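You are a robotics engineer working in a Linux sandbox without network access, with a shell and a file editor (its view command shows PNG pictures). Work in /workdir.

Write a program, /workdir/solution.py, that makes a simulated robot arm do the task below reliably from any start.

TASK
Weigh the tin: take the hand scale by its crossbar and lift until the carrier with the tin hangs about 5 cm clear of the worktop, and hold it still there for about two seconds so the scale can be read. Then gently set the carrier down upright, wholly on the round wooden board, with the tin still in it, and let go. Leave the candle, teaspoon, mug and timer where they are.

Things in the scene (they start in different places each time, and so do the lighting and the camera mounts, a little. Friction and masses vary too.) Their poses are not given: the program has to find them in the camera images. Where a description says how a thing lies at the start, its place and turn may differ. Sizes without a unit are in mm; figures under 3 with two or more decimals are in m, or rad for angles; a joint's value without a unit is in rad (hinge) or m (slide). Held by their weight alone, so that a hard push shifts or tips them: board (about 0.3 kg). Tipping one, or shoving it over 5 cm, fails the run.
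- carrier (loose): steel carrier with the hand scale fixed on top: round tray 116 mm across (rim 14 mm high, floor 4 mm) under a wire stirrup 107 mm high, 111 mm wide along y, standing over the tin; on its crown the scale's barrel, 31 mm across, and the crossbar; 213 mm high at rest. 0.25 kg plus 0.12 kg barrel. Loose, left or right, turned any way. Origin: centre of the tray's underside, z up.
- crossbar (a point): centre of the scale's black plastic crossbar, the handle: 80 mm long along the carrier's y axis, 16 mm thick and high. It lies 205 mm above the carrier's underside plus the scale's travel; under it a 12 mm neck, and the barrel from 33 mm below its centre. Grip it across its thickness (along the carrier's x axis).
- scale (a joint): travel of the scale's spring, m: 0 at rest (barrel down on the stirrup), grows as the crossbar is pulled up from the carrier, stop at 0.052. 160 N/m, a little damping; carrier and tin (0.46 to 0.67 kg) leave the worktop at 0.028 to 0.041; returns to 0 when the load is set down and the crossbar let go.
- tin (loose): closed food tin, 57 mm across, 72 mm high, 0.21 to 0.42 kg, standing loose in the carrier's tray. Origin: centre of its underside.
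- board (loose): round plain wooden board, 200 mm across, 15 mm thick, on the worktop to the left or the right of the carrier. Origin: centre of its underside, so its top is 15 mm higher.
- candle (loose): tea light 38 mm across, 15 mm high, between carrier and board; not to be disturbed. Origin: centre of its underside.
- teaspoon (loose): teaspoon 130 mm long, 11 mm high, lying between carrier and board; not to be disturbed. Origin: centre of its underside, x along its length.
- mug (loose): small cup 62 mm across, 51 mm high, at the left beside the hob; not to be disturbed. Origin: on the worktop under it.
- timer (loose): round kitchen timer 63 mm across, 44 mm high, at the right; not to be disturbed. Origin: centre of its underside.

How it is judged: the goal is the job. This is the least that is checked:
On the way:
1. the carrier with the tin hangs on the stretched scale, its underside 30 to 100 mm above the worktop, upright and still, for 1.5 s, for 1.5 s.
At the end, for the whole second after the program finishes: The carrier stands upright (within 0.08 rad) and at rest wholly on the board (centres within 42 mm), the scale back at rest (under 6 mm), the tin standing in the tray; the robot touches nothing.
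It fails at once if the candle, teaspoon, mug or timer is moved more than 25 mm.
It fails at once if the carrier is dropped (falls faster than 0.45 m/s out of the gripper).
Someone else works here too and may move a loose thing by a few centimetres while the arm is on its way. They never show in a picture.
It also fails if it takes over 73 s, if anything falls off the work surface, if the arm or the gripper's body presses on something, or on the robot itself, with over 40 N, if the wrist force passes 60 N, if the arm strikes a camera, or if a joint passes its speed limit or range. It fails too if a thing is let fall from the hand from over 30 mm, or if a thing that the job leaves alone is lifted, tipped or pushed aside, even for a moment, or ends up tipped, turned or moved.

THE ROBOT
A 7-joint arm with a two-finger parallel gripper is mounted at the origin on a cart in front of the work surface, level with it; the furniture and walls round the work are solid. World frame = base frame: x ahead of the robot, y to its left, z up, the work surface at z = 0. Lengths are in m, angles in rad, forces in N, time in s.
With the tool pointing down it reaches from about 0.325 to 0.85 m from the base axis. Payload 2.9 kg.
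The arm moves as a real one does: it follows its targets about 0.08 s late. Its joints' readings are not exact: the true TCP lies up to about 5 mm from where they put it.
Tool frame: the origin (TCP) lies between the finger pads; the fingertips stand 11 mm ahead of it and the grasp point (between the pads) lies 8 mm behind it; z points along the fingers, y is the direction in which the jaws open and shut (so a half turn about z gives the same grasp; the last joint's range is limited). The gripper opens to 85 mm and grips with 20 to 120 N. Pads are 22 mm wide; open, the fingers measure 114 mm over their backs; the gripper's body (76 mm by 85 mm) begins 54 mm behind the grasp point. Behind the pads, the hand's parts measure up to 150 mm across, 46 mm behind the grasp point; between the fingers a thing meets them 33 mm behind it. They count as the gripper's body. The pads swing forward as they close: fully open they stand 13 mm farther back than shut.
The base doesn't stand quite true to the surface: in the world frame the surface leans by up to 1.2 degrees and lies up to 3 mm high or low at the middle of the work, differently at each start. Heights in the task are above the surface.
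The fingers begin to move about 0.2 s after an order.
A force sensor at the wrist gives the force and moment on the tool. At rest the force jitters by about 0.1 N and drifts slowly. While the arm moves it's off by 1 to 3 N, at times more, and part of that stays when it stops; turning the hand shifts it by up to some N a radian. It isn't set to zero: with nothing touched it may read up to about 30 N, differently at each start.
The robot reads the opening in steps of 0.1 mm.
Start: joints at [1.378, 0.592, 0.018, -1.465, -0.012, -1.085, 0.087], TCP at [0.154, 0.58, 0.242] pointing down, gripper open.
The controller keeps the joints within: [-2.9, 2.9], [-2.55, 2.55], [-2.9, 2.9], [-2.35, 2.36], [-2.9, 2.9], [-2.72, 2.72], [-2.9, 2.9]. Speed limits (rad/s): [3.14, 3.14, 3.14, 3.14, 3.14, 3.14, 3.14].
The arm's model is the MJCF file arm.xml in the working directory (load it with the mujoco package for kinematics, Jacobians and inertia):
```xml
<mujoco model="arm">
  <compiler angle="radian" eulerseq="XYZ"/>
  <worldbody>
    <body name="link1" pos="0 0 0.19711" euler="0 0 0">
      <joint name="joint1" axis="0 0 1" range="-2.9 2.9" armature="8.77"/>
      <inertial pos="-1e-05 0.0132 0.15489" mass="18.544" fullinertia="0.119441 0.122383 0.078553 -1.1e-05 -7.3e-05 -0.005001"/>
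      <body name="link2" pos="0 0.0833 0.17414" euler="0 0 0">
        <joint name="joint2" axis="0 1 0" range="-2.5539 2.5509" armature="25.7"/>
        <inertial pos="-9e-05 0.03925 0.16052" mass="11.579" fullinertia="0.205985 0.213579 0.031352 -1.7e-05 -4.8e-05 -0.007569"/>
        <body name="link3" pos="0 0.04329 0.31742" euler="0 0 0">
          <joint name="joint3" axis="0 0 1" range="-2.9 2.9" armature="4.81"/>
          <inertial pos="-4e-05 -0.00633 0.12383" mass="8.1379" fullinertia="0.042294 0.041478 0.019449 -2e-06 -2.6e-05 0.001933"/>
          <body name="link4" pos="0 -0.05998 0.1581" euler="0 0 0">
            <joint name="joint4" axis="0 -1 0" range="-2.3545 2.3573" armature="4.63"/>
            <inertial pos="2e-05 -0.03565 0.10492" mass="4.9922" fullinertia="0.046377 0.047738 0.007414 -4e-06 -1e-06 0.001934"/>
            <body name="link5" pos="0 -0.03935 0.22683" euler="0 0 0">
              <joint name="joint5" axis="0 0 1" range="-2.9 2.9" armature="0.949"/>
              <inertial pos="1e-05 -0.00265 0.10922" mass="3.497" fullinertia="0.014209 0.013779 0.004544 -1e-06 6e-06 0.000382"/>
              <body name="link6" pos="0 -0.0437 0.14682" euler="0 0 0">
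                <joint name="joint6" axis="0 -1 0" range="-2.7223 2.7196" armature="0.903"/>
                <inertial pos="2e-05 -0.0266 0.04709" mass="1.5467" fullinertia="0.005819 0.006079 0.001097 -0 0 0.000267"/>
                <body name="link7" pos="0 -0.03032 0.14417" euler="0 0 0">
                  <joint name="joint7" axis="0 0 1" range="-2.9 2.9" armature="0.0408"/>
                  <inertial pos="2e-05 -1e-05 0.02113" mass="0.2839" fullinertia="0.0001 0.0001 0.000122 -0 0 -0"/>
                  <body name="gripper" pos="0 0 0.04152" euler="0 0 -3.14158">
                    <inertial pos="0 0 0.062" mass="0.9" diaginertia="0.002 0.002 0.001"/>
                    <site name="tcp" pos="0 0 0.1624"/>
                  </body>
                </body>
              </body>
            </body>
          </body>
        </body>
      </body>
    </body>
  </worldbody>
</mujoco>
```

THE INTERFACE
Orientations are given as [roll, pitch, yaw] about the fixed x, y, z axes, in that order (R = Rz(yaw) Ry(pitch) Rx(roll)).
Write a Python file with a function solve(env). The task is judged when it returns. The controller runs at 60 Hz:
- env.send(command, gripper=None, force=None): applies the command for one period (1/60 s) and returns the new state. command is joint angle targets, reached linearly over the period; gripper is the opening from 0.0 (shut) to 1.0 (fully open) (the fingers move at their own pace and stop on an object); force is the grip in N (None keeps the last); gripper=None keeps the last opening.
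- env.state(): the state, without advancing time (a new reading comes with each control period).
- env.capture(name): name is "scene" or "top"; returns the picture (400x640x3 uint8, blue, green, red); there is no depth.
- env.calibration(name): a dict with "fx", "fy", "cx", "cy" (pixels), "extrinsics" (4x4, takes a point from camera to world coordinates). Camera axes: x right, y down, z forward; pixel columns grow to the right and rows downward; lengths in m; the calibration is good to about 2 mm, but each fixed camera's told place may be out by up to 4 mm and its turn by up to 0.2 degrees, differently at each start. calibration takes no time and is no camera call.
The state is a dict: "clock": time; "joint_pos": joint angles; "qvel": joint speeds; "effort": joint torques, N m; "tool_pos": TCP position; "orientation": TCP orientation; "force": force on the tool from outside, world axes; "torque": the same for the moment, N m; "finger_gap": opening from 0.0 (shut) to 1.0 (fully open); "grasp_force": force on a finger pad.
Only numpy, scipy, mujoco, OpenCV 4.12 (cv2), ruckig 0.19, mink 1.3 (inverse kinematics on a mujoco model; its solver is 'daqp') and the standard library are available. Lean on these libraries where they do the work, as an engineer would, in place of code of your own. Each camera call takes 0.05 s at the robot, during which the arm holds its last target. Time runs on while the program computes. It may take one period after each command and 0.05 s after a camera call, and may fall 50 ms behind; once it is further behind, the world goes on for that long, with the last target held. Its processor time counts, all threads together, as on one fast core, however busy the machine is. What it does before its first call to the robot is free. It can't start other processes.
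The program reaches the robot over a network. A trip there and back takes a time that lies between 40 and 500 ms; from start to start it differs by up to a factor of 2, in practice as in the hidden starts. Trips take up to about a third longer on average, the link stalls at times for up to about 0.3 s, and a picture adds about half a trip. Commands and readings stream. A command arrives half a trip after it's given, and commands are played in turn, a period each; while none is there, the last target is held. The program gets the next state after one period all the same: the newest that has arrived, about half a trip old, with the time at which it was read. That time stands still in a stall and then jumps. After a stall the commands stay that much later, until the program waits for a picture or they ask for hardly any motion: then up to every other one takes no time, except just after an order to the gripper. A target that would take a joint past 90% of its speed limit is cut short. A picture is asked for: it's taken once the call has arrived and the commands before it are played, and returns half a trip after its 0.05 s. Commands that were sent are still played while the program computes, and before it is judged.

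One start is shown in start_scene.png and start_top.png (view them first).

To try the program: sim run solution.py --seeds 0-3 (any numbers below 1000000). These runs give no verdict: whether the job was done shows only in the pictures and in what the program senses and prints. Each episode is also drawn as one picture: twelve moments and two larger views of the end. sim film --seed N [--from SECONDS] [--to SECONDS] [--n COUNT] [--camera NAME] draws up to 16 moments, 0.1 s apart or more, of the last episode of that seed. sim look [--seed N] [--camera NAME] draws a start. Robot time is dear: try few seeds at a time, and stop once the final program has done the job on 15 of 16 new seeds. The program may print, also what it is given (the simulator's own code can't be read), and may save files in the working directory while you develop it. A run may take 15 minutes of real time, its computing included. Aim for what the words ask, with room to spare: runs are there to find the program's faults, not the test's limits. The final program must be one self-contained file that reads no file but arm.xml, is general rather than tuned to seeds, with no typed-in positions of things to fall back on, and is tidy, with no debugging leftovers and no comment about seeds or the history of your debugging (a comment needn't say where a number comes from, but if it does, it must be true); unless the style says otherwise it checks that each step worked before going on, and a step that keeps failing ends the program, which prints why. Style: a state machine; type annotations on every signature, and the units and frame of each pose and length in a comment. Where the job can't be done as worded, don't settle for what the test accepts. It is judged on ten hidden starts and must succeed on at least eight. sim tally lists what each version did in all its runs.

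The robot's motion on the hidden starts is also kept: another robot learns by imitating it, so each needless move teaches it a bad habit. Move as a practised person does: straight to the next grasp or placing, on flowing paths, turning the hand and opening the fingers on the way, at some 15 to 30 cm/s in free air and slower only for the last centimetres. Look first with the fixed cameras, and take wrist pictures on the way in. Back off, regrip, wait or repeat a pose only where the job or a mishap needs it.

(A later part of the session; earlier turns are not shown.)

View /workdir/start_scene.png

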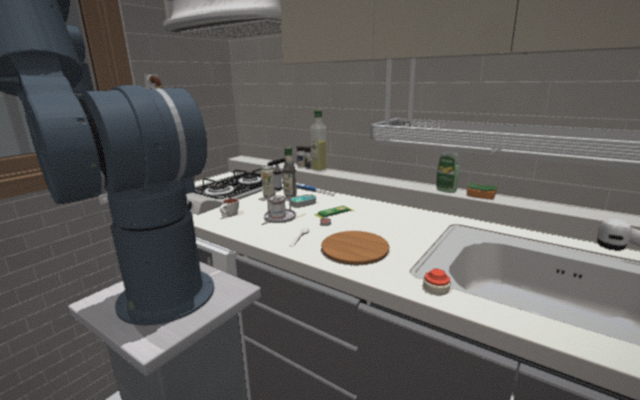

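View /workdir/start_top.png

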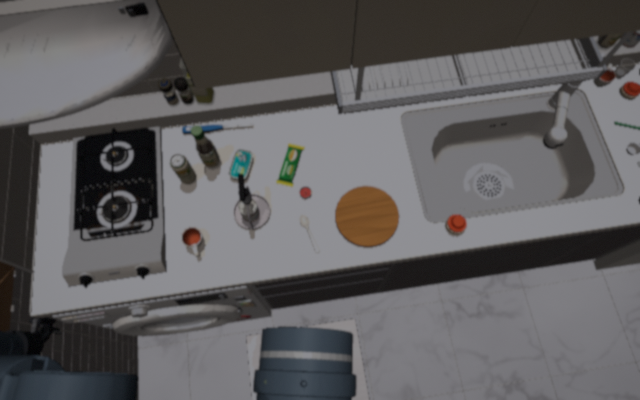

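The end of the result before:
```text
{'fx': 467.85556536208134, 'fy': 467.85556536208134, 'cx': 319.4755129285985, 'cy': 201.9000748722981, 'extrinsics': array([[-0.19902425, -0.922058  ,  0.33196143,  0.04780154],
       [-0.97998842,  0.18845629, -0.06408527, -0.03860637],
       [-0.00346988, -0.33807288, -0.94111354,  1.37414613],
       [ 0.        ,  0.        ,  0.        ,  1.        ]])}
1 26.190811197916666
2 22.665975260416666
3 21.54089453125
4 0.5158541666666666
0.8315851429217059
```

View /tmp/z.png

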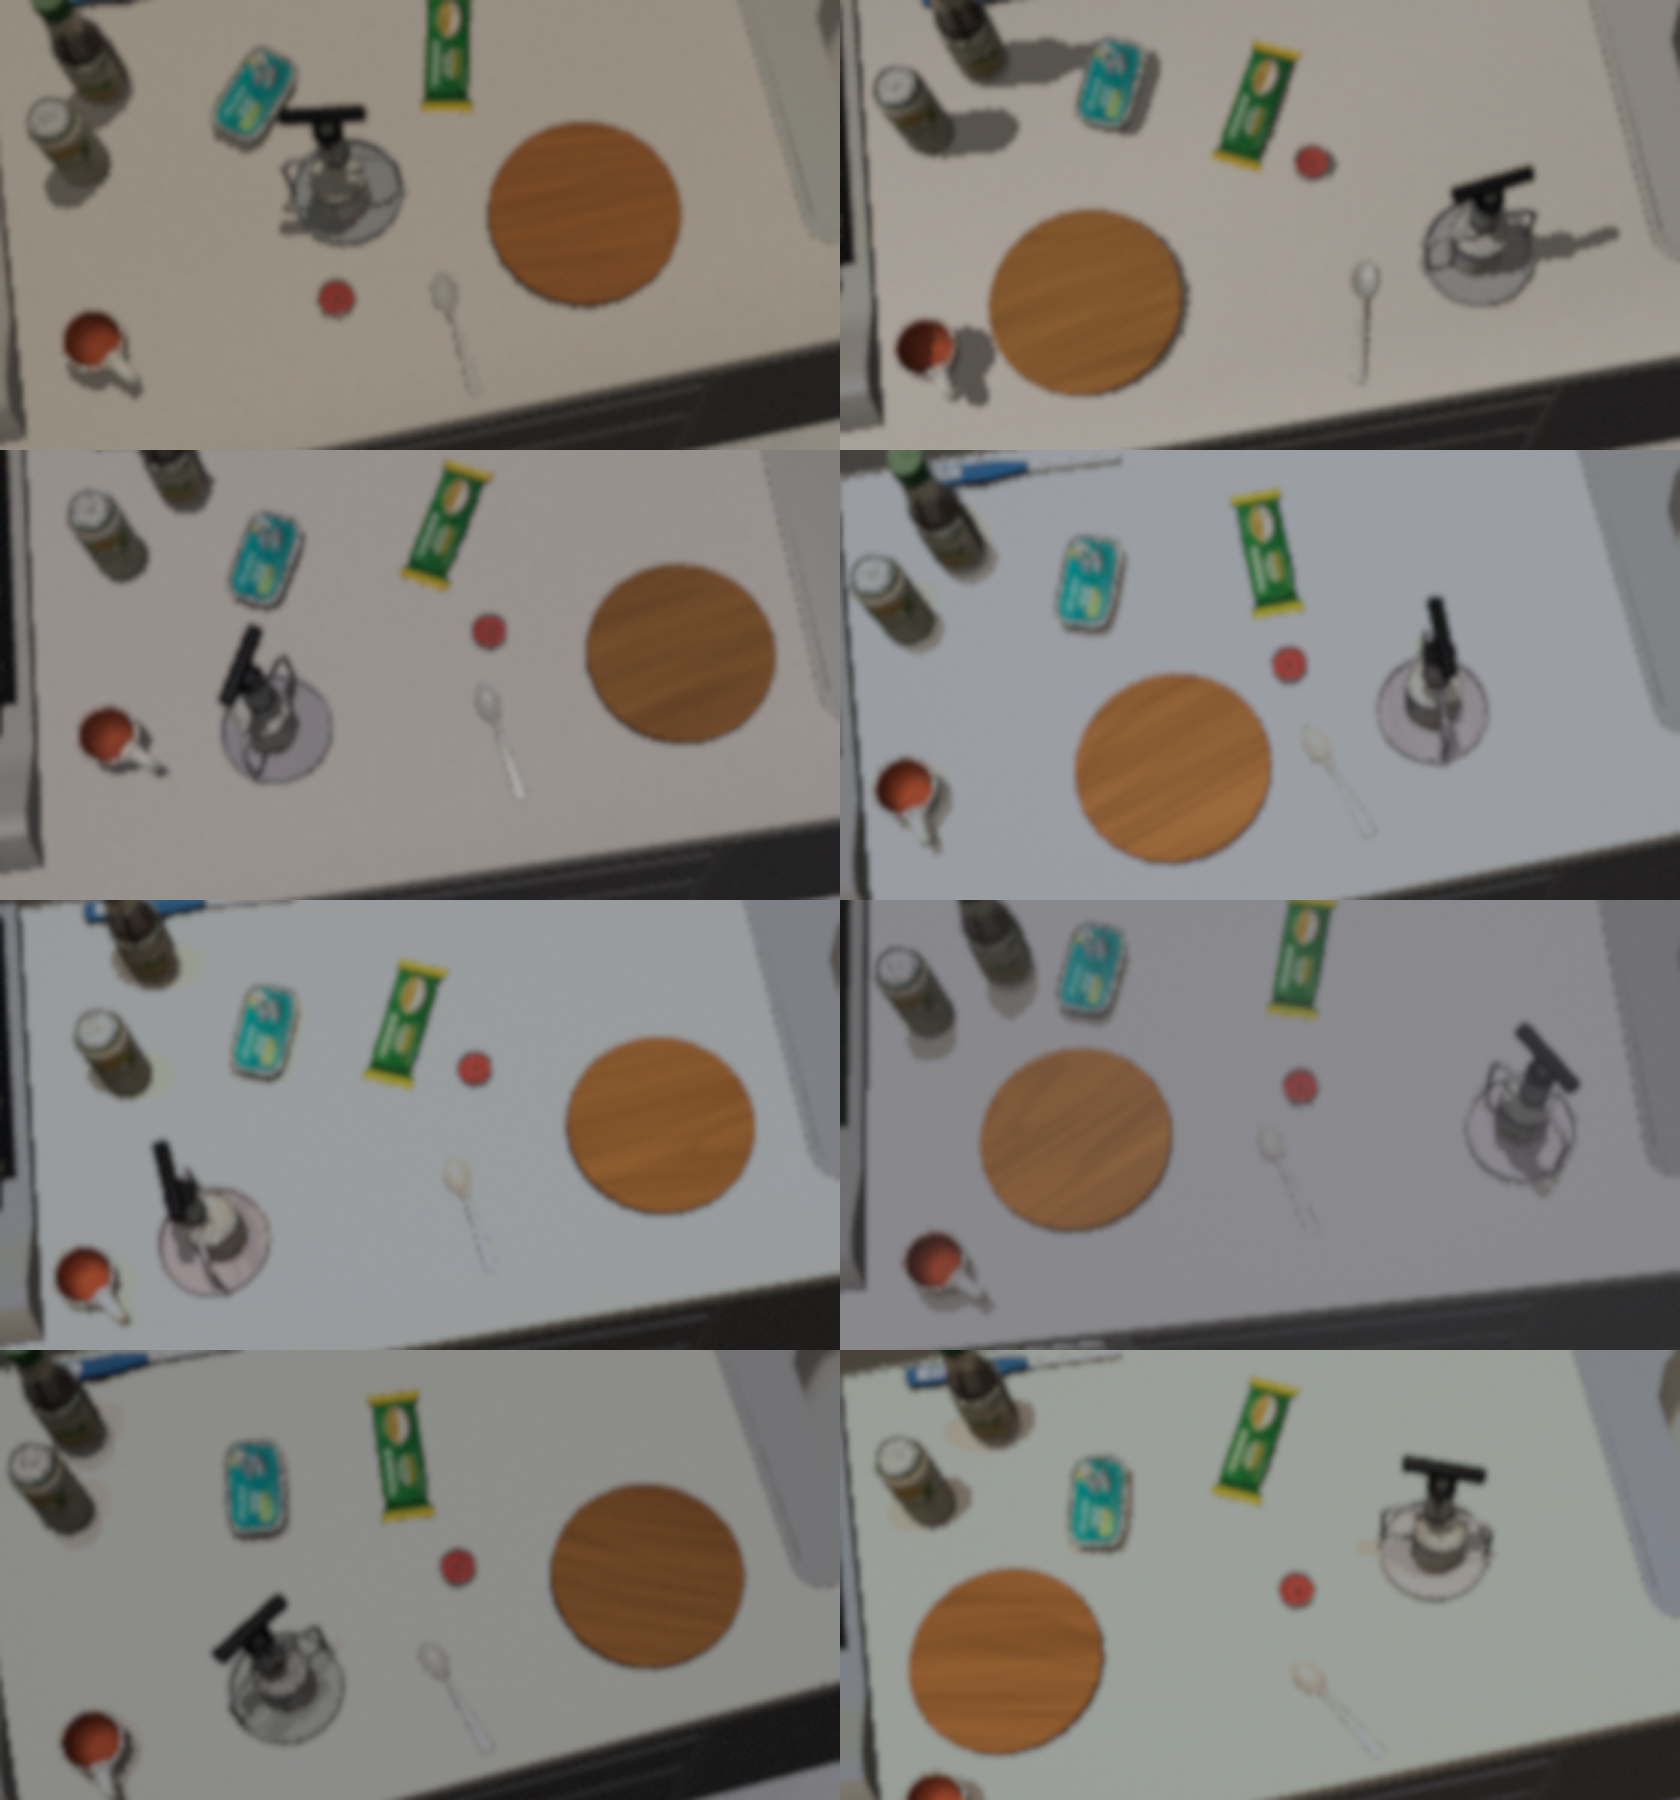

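```bash
cd /workdir; cat > dev/cals.py <<'E'
import numpy as np
T=[[[-0.20702357,-0.93000619,0.30369348,0.05265362],[-0.97832909,0.19795786,-0.06070316,-0.04043397],[-0.0036642,-0.30967915,-0.95083405,1.37578155]],
[[-0.17370437,-0.92513735,0.33756137,0.00953613],[-0.98446876,0.17198722,-0.03523723,-0.06786051],[-0.02545696,-0.33843948,-0.94064375,1.39417074]],
[[-0.14749154,-0.92724584,0.34418221,0.00242082],[-0.98901015,0.14187377,-0.04160227,-0.05703333],[-0.01025489,-0.34653568,-0.93798074,1.37993236]],
[[-0.19902425,-0.922058,0.33196143,0.04780154],[-0.97998842,0.18845629,-0.06408527,-0.03860637],[-0.00346988,-0.33807288,-0.94111354,1.37414613]]]
S=[[[0.56559248,-0.28360026,0.77438752,-0.37416431],[-0.82459523,-0.18063496,0.5361098,-0.70191933],[-0.01215942,-0.94177593,-0.33602119,0.50712918]],
[[0.56651027,-0.26605047,0.77992517,-0.40350751],[-0.82403552,-0.17644285,0.53836175,-0.72900913],[-0.00561918,-0.9476735,-0.31919172,0.48647655]],
[[0.58659482,-0.2277202,0.77720655,-0.40260727],[-0.80925683,-0.20246613,0.55146247,-0.71377829],[0.03177886,-0.95244474,-0.30304971,0.47971968]],
[[0.56087879,-0.29639704,0.7730225,-0.3800392],[-0.82789716,-0.20207808,0.52321195,-0.69770009],[0.00113243,-0.93344161,-0.35872758,0.52749484]]]
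def cal(s,c):
    E=np.vstack([(T if c=='top' else S)[s-1],[0,0,0,1]])
    if c=='top': return dict(fx=467.85556536208134,fy=467.85556536208134,cx=319.4755129285985,cy=201.9000748722981,extrinsics=E)
    return dict(fx=358.26111896070034,fy=358.26111896070034,cx=320.79379564584076,cy=196.86667274381523,extrinsics=E)
def ray(c,u,v):
    E=c['extrinsics'];return E[:3,3],E[:3,:3]@np.array([(u-c['cx'])/c['fx'],(v-c['cy'])/c['fy'],1])
def onz(c,u,v,z):
    o,d=ray(c,u,v);return o+d*(z-o[2])/d[2]
def proj(c,P):
    E=c['extrinsics'];p=(np.asarray(P)-E[:3,3])@E[:3,:3];return np.stack([c['fx']*p[...,0]/p[...,2]+c['cx'],c['fy']*p[...,1]/p[...,2]+c['cy']],-1)
def tri(c1,p1,c2,p2):
    o1,d1=ray(c1,*p1);o2,d2=ray(c2,*p2);t=np.linalg.lstsq(np.c_[d1,-d2],o2-o1,rcond=None)[0];return o1+t[0]*d1,o2+t[1]*d2
E
cd dev; python -c "
from cals import *
import cv2
np.set_printoptions(precision=3,suppress=True)
t,s=cal(1,'top'),cal(1,'scene')
print('board',tri(t,(345,201),s,(349,241)))
print('bar',tri(t,(257,168),s,(302,164)))
print('bottle top',tri(t,(166,131),s,(283,147)))
print('timer',tri(t,(452,205),s,(444,278)))
print('cab corner',tri(t,(186,92),s,(286,63)))
for p in [(22,150),(22,328),(600,200),(400,90),(160,280),(155,130)]: print(p,onz(t,*p,0))
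for z in (.65,.7,.75,.8):
  print(z,[onz(t,*p,z)[:2] for p in [(0,125),(80,100),(130,65),(148,25)]],[onz(s,*p,z)[:2] for p in [(166,22),(200,29),(240,30),(280,22)]])
ims=[]
for k in range(1,9):
  b=cv2.imread(f'look/{k}_scene.png')[150:280,200:420]
  ims.append(cv2.resize(b,None,fx=4,fy=4,interpolation=cv2.INTER_CUBIC))
cv2.imwrite('/tmp/z.png',np.vstack([np.hstack(ims[i:i+2]) for i in range(0,8,2)]))
"
```

View /tmp/z.png

```text
board (array([ 0.475, -0.205,  0.01 ]), array([ 0.481, -0.212,  0.013]))
bar (array([0.557, 0.03 , 0.202]), array([0.563, 0.023, 0.204]))
bottle top (array([0.717, 0.258, 0.206]), array([0.728, 0.246, 0.209]))
timer (array([ 0.389, -0.514,  0.033]), array([ 0.393, -0.522,  0.038]))
cab corner (array([0.616, 0.126, 0.526]), array([0.62 , 0.121, 0.528]))
(22, 150) [0.863 0.771 0.   ]
(22, 328) [0.299 0.779 0.   ]
(600, 200) [ 0.318 -0.977  0.   ]
(400, 90) [ 0.822 -0.474  0.   ]
(160, 280) [0.354 0.38  0.   ]
(155, 130) [0.845 0.345 0.   ]
0.65 [array([0.536, 0.424]), array([0.557, 0.286]), array([0.61 , 0.194]), array([0.69 , 0.154])] [array([0.367, 0.385]), array([0.562, 0.472]), array([0.682, 0.391]), array([0.595, 0.119])]
0.7 [array([0.503, 0.392]), array([0.522, 0.264]), array([0.572, 0.178]), array([0.646, 0.141])] [array([0.626, 0.765]), array([0.89 , 0.883]), array([1.052, 0.774]), array([0.934, 0.406])]
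0.75 [array([0.47, 0.36]), array([0.487, 0.241]), array([0.533, 0.162]), array([0.602, 0.127])] [array([0.885, 1.145]), array([1.217, 1.294]), array([1.421, 1.156]), array([1.274, 0.693])]
0.8 [array([0.436, 0.328]), array([0.453, 0.219]), array([0.495, 0.146]), array([0.558, 0.114])] [array([1.144, 1.526]), array([1.545, 1.705]), array([1.791, 1.539]), array([1.613, 0.98 ])]
```

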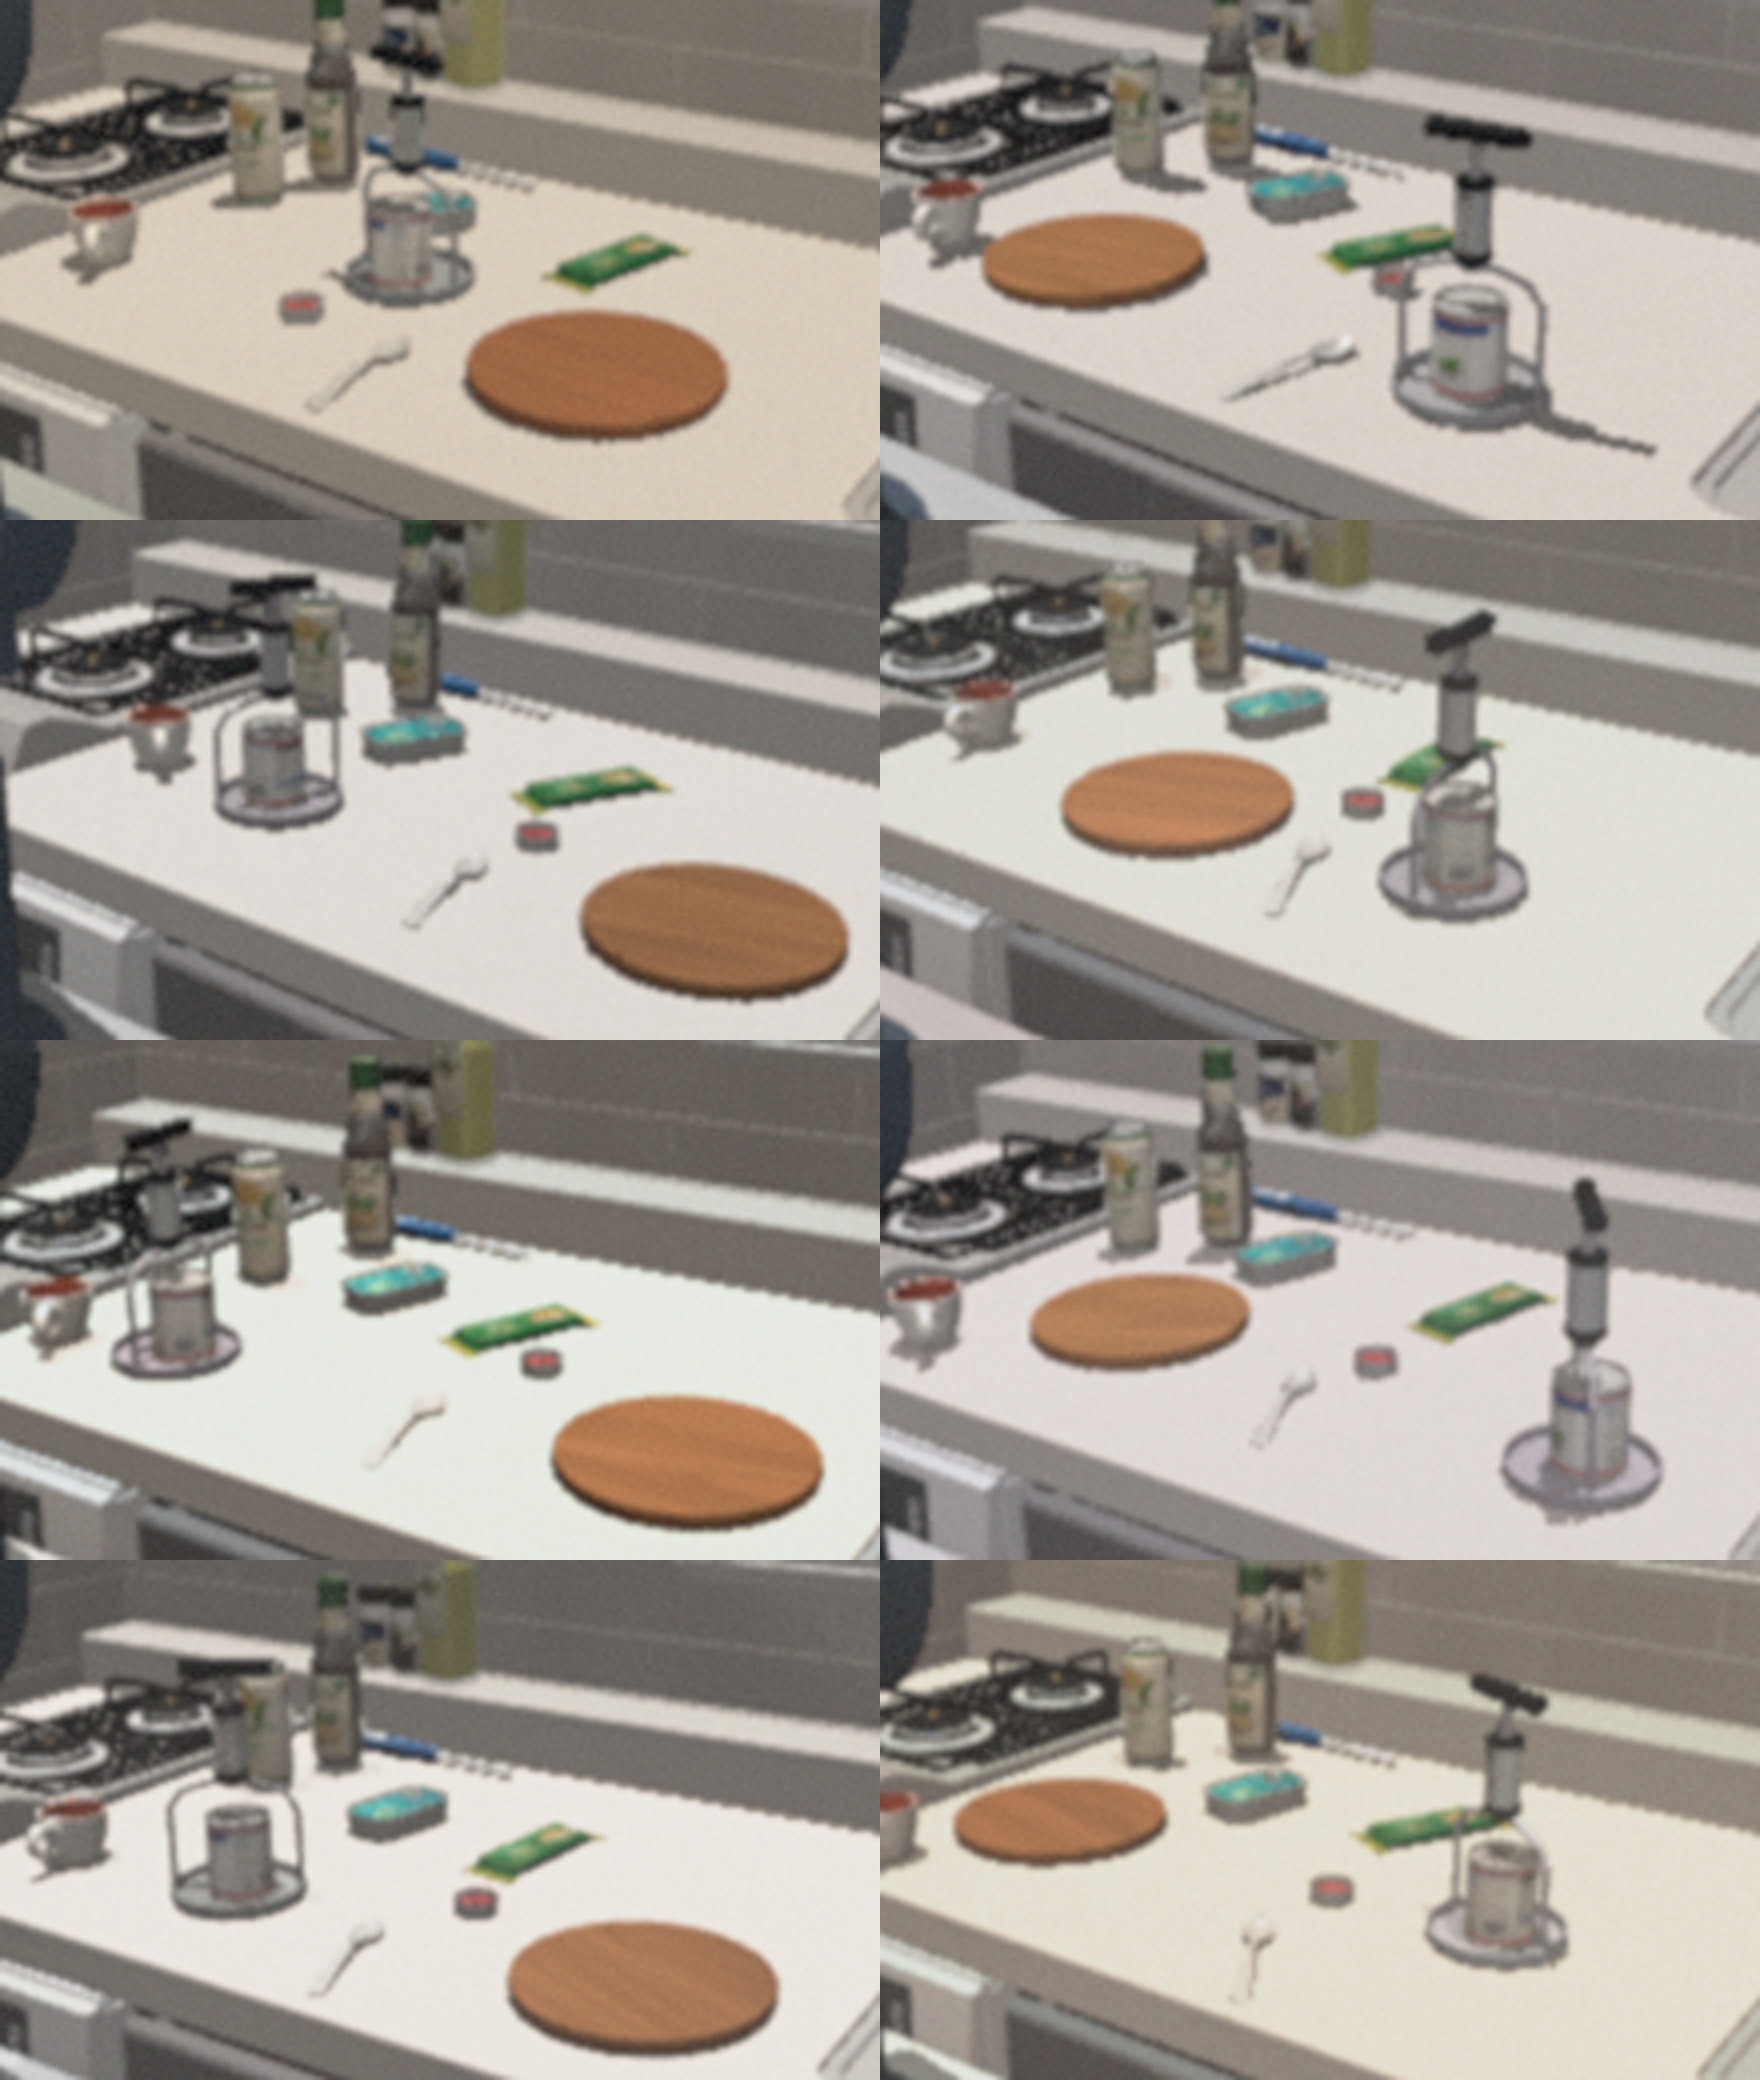

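```bash
cd /workdir/dev; sim look --seed 1 --camera wrist; python -c "
import cv2,numpy as np
a=cv2.imread('look/4_scene.png')[0:200,100:420];b=cv2.imread('look/4_top.png')[0:200,0:320]
f=lambda x:cv2.resize((255*(x/255.)**.7).astype(np.uint8),None,fx=4,fy=4,interpolation=cv2.INTER_CUBIC)
cv2.imwrite('/tmp/z.png',np.vstack([f(a),f(b)]))
from cals import *
# worktop plane views
ims=[]
for s in range(1,5):
  X,Y=np.meshgrid(np.arange(1.0,0.2,-.002),np.arange(.8,-.8,-.002),indexing='ij')
  uv=proj(cal(s,'top'),np.stack([X,Y,0*X],-1)).astype(np.float32)
  im=cv2.remap(cv2.imread(f'look/{s}_top.png'),uv,None,cv2.INTER_LINEAR)
  for k in range(0,400,50): im[k,::4]=(0,255,255)
  for k in range(0,800,50): im[::4,k]=(0,255,255)
  ims.append(im)
cv2.imwrite('/tmp/a.png',np.vstack([np.hstack(ims[:2]),np.hstack(ims[2:])]))
"
```

View /tmp/z.png

View /tmp/a.png

```text
refused: cameras: scene, top
```

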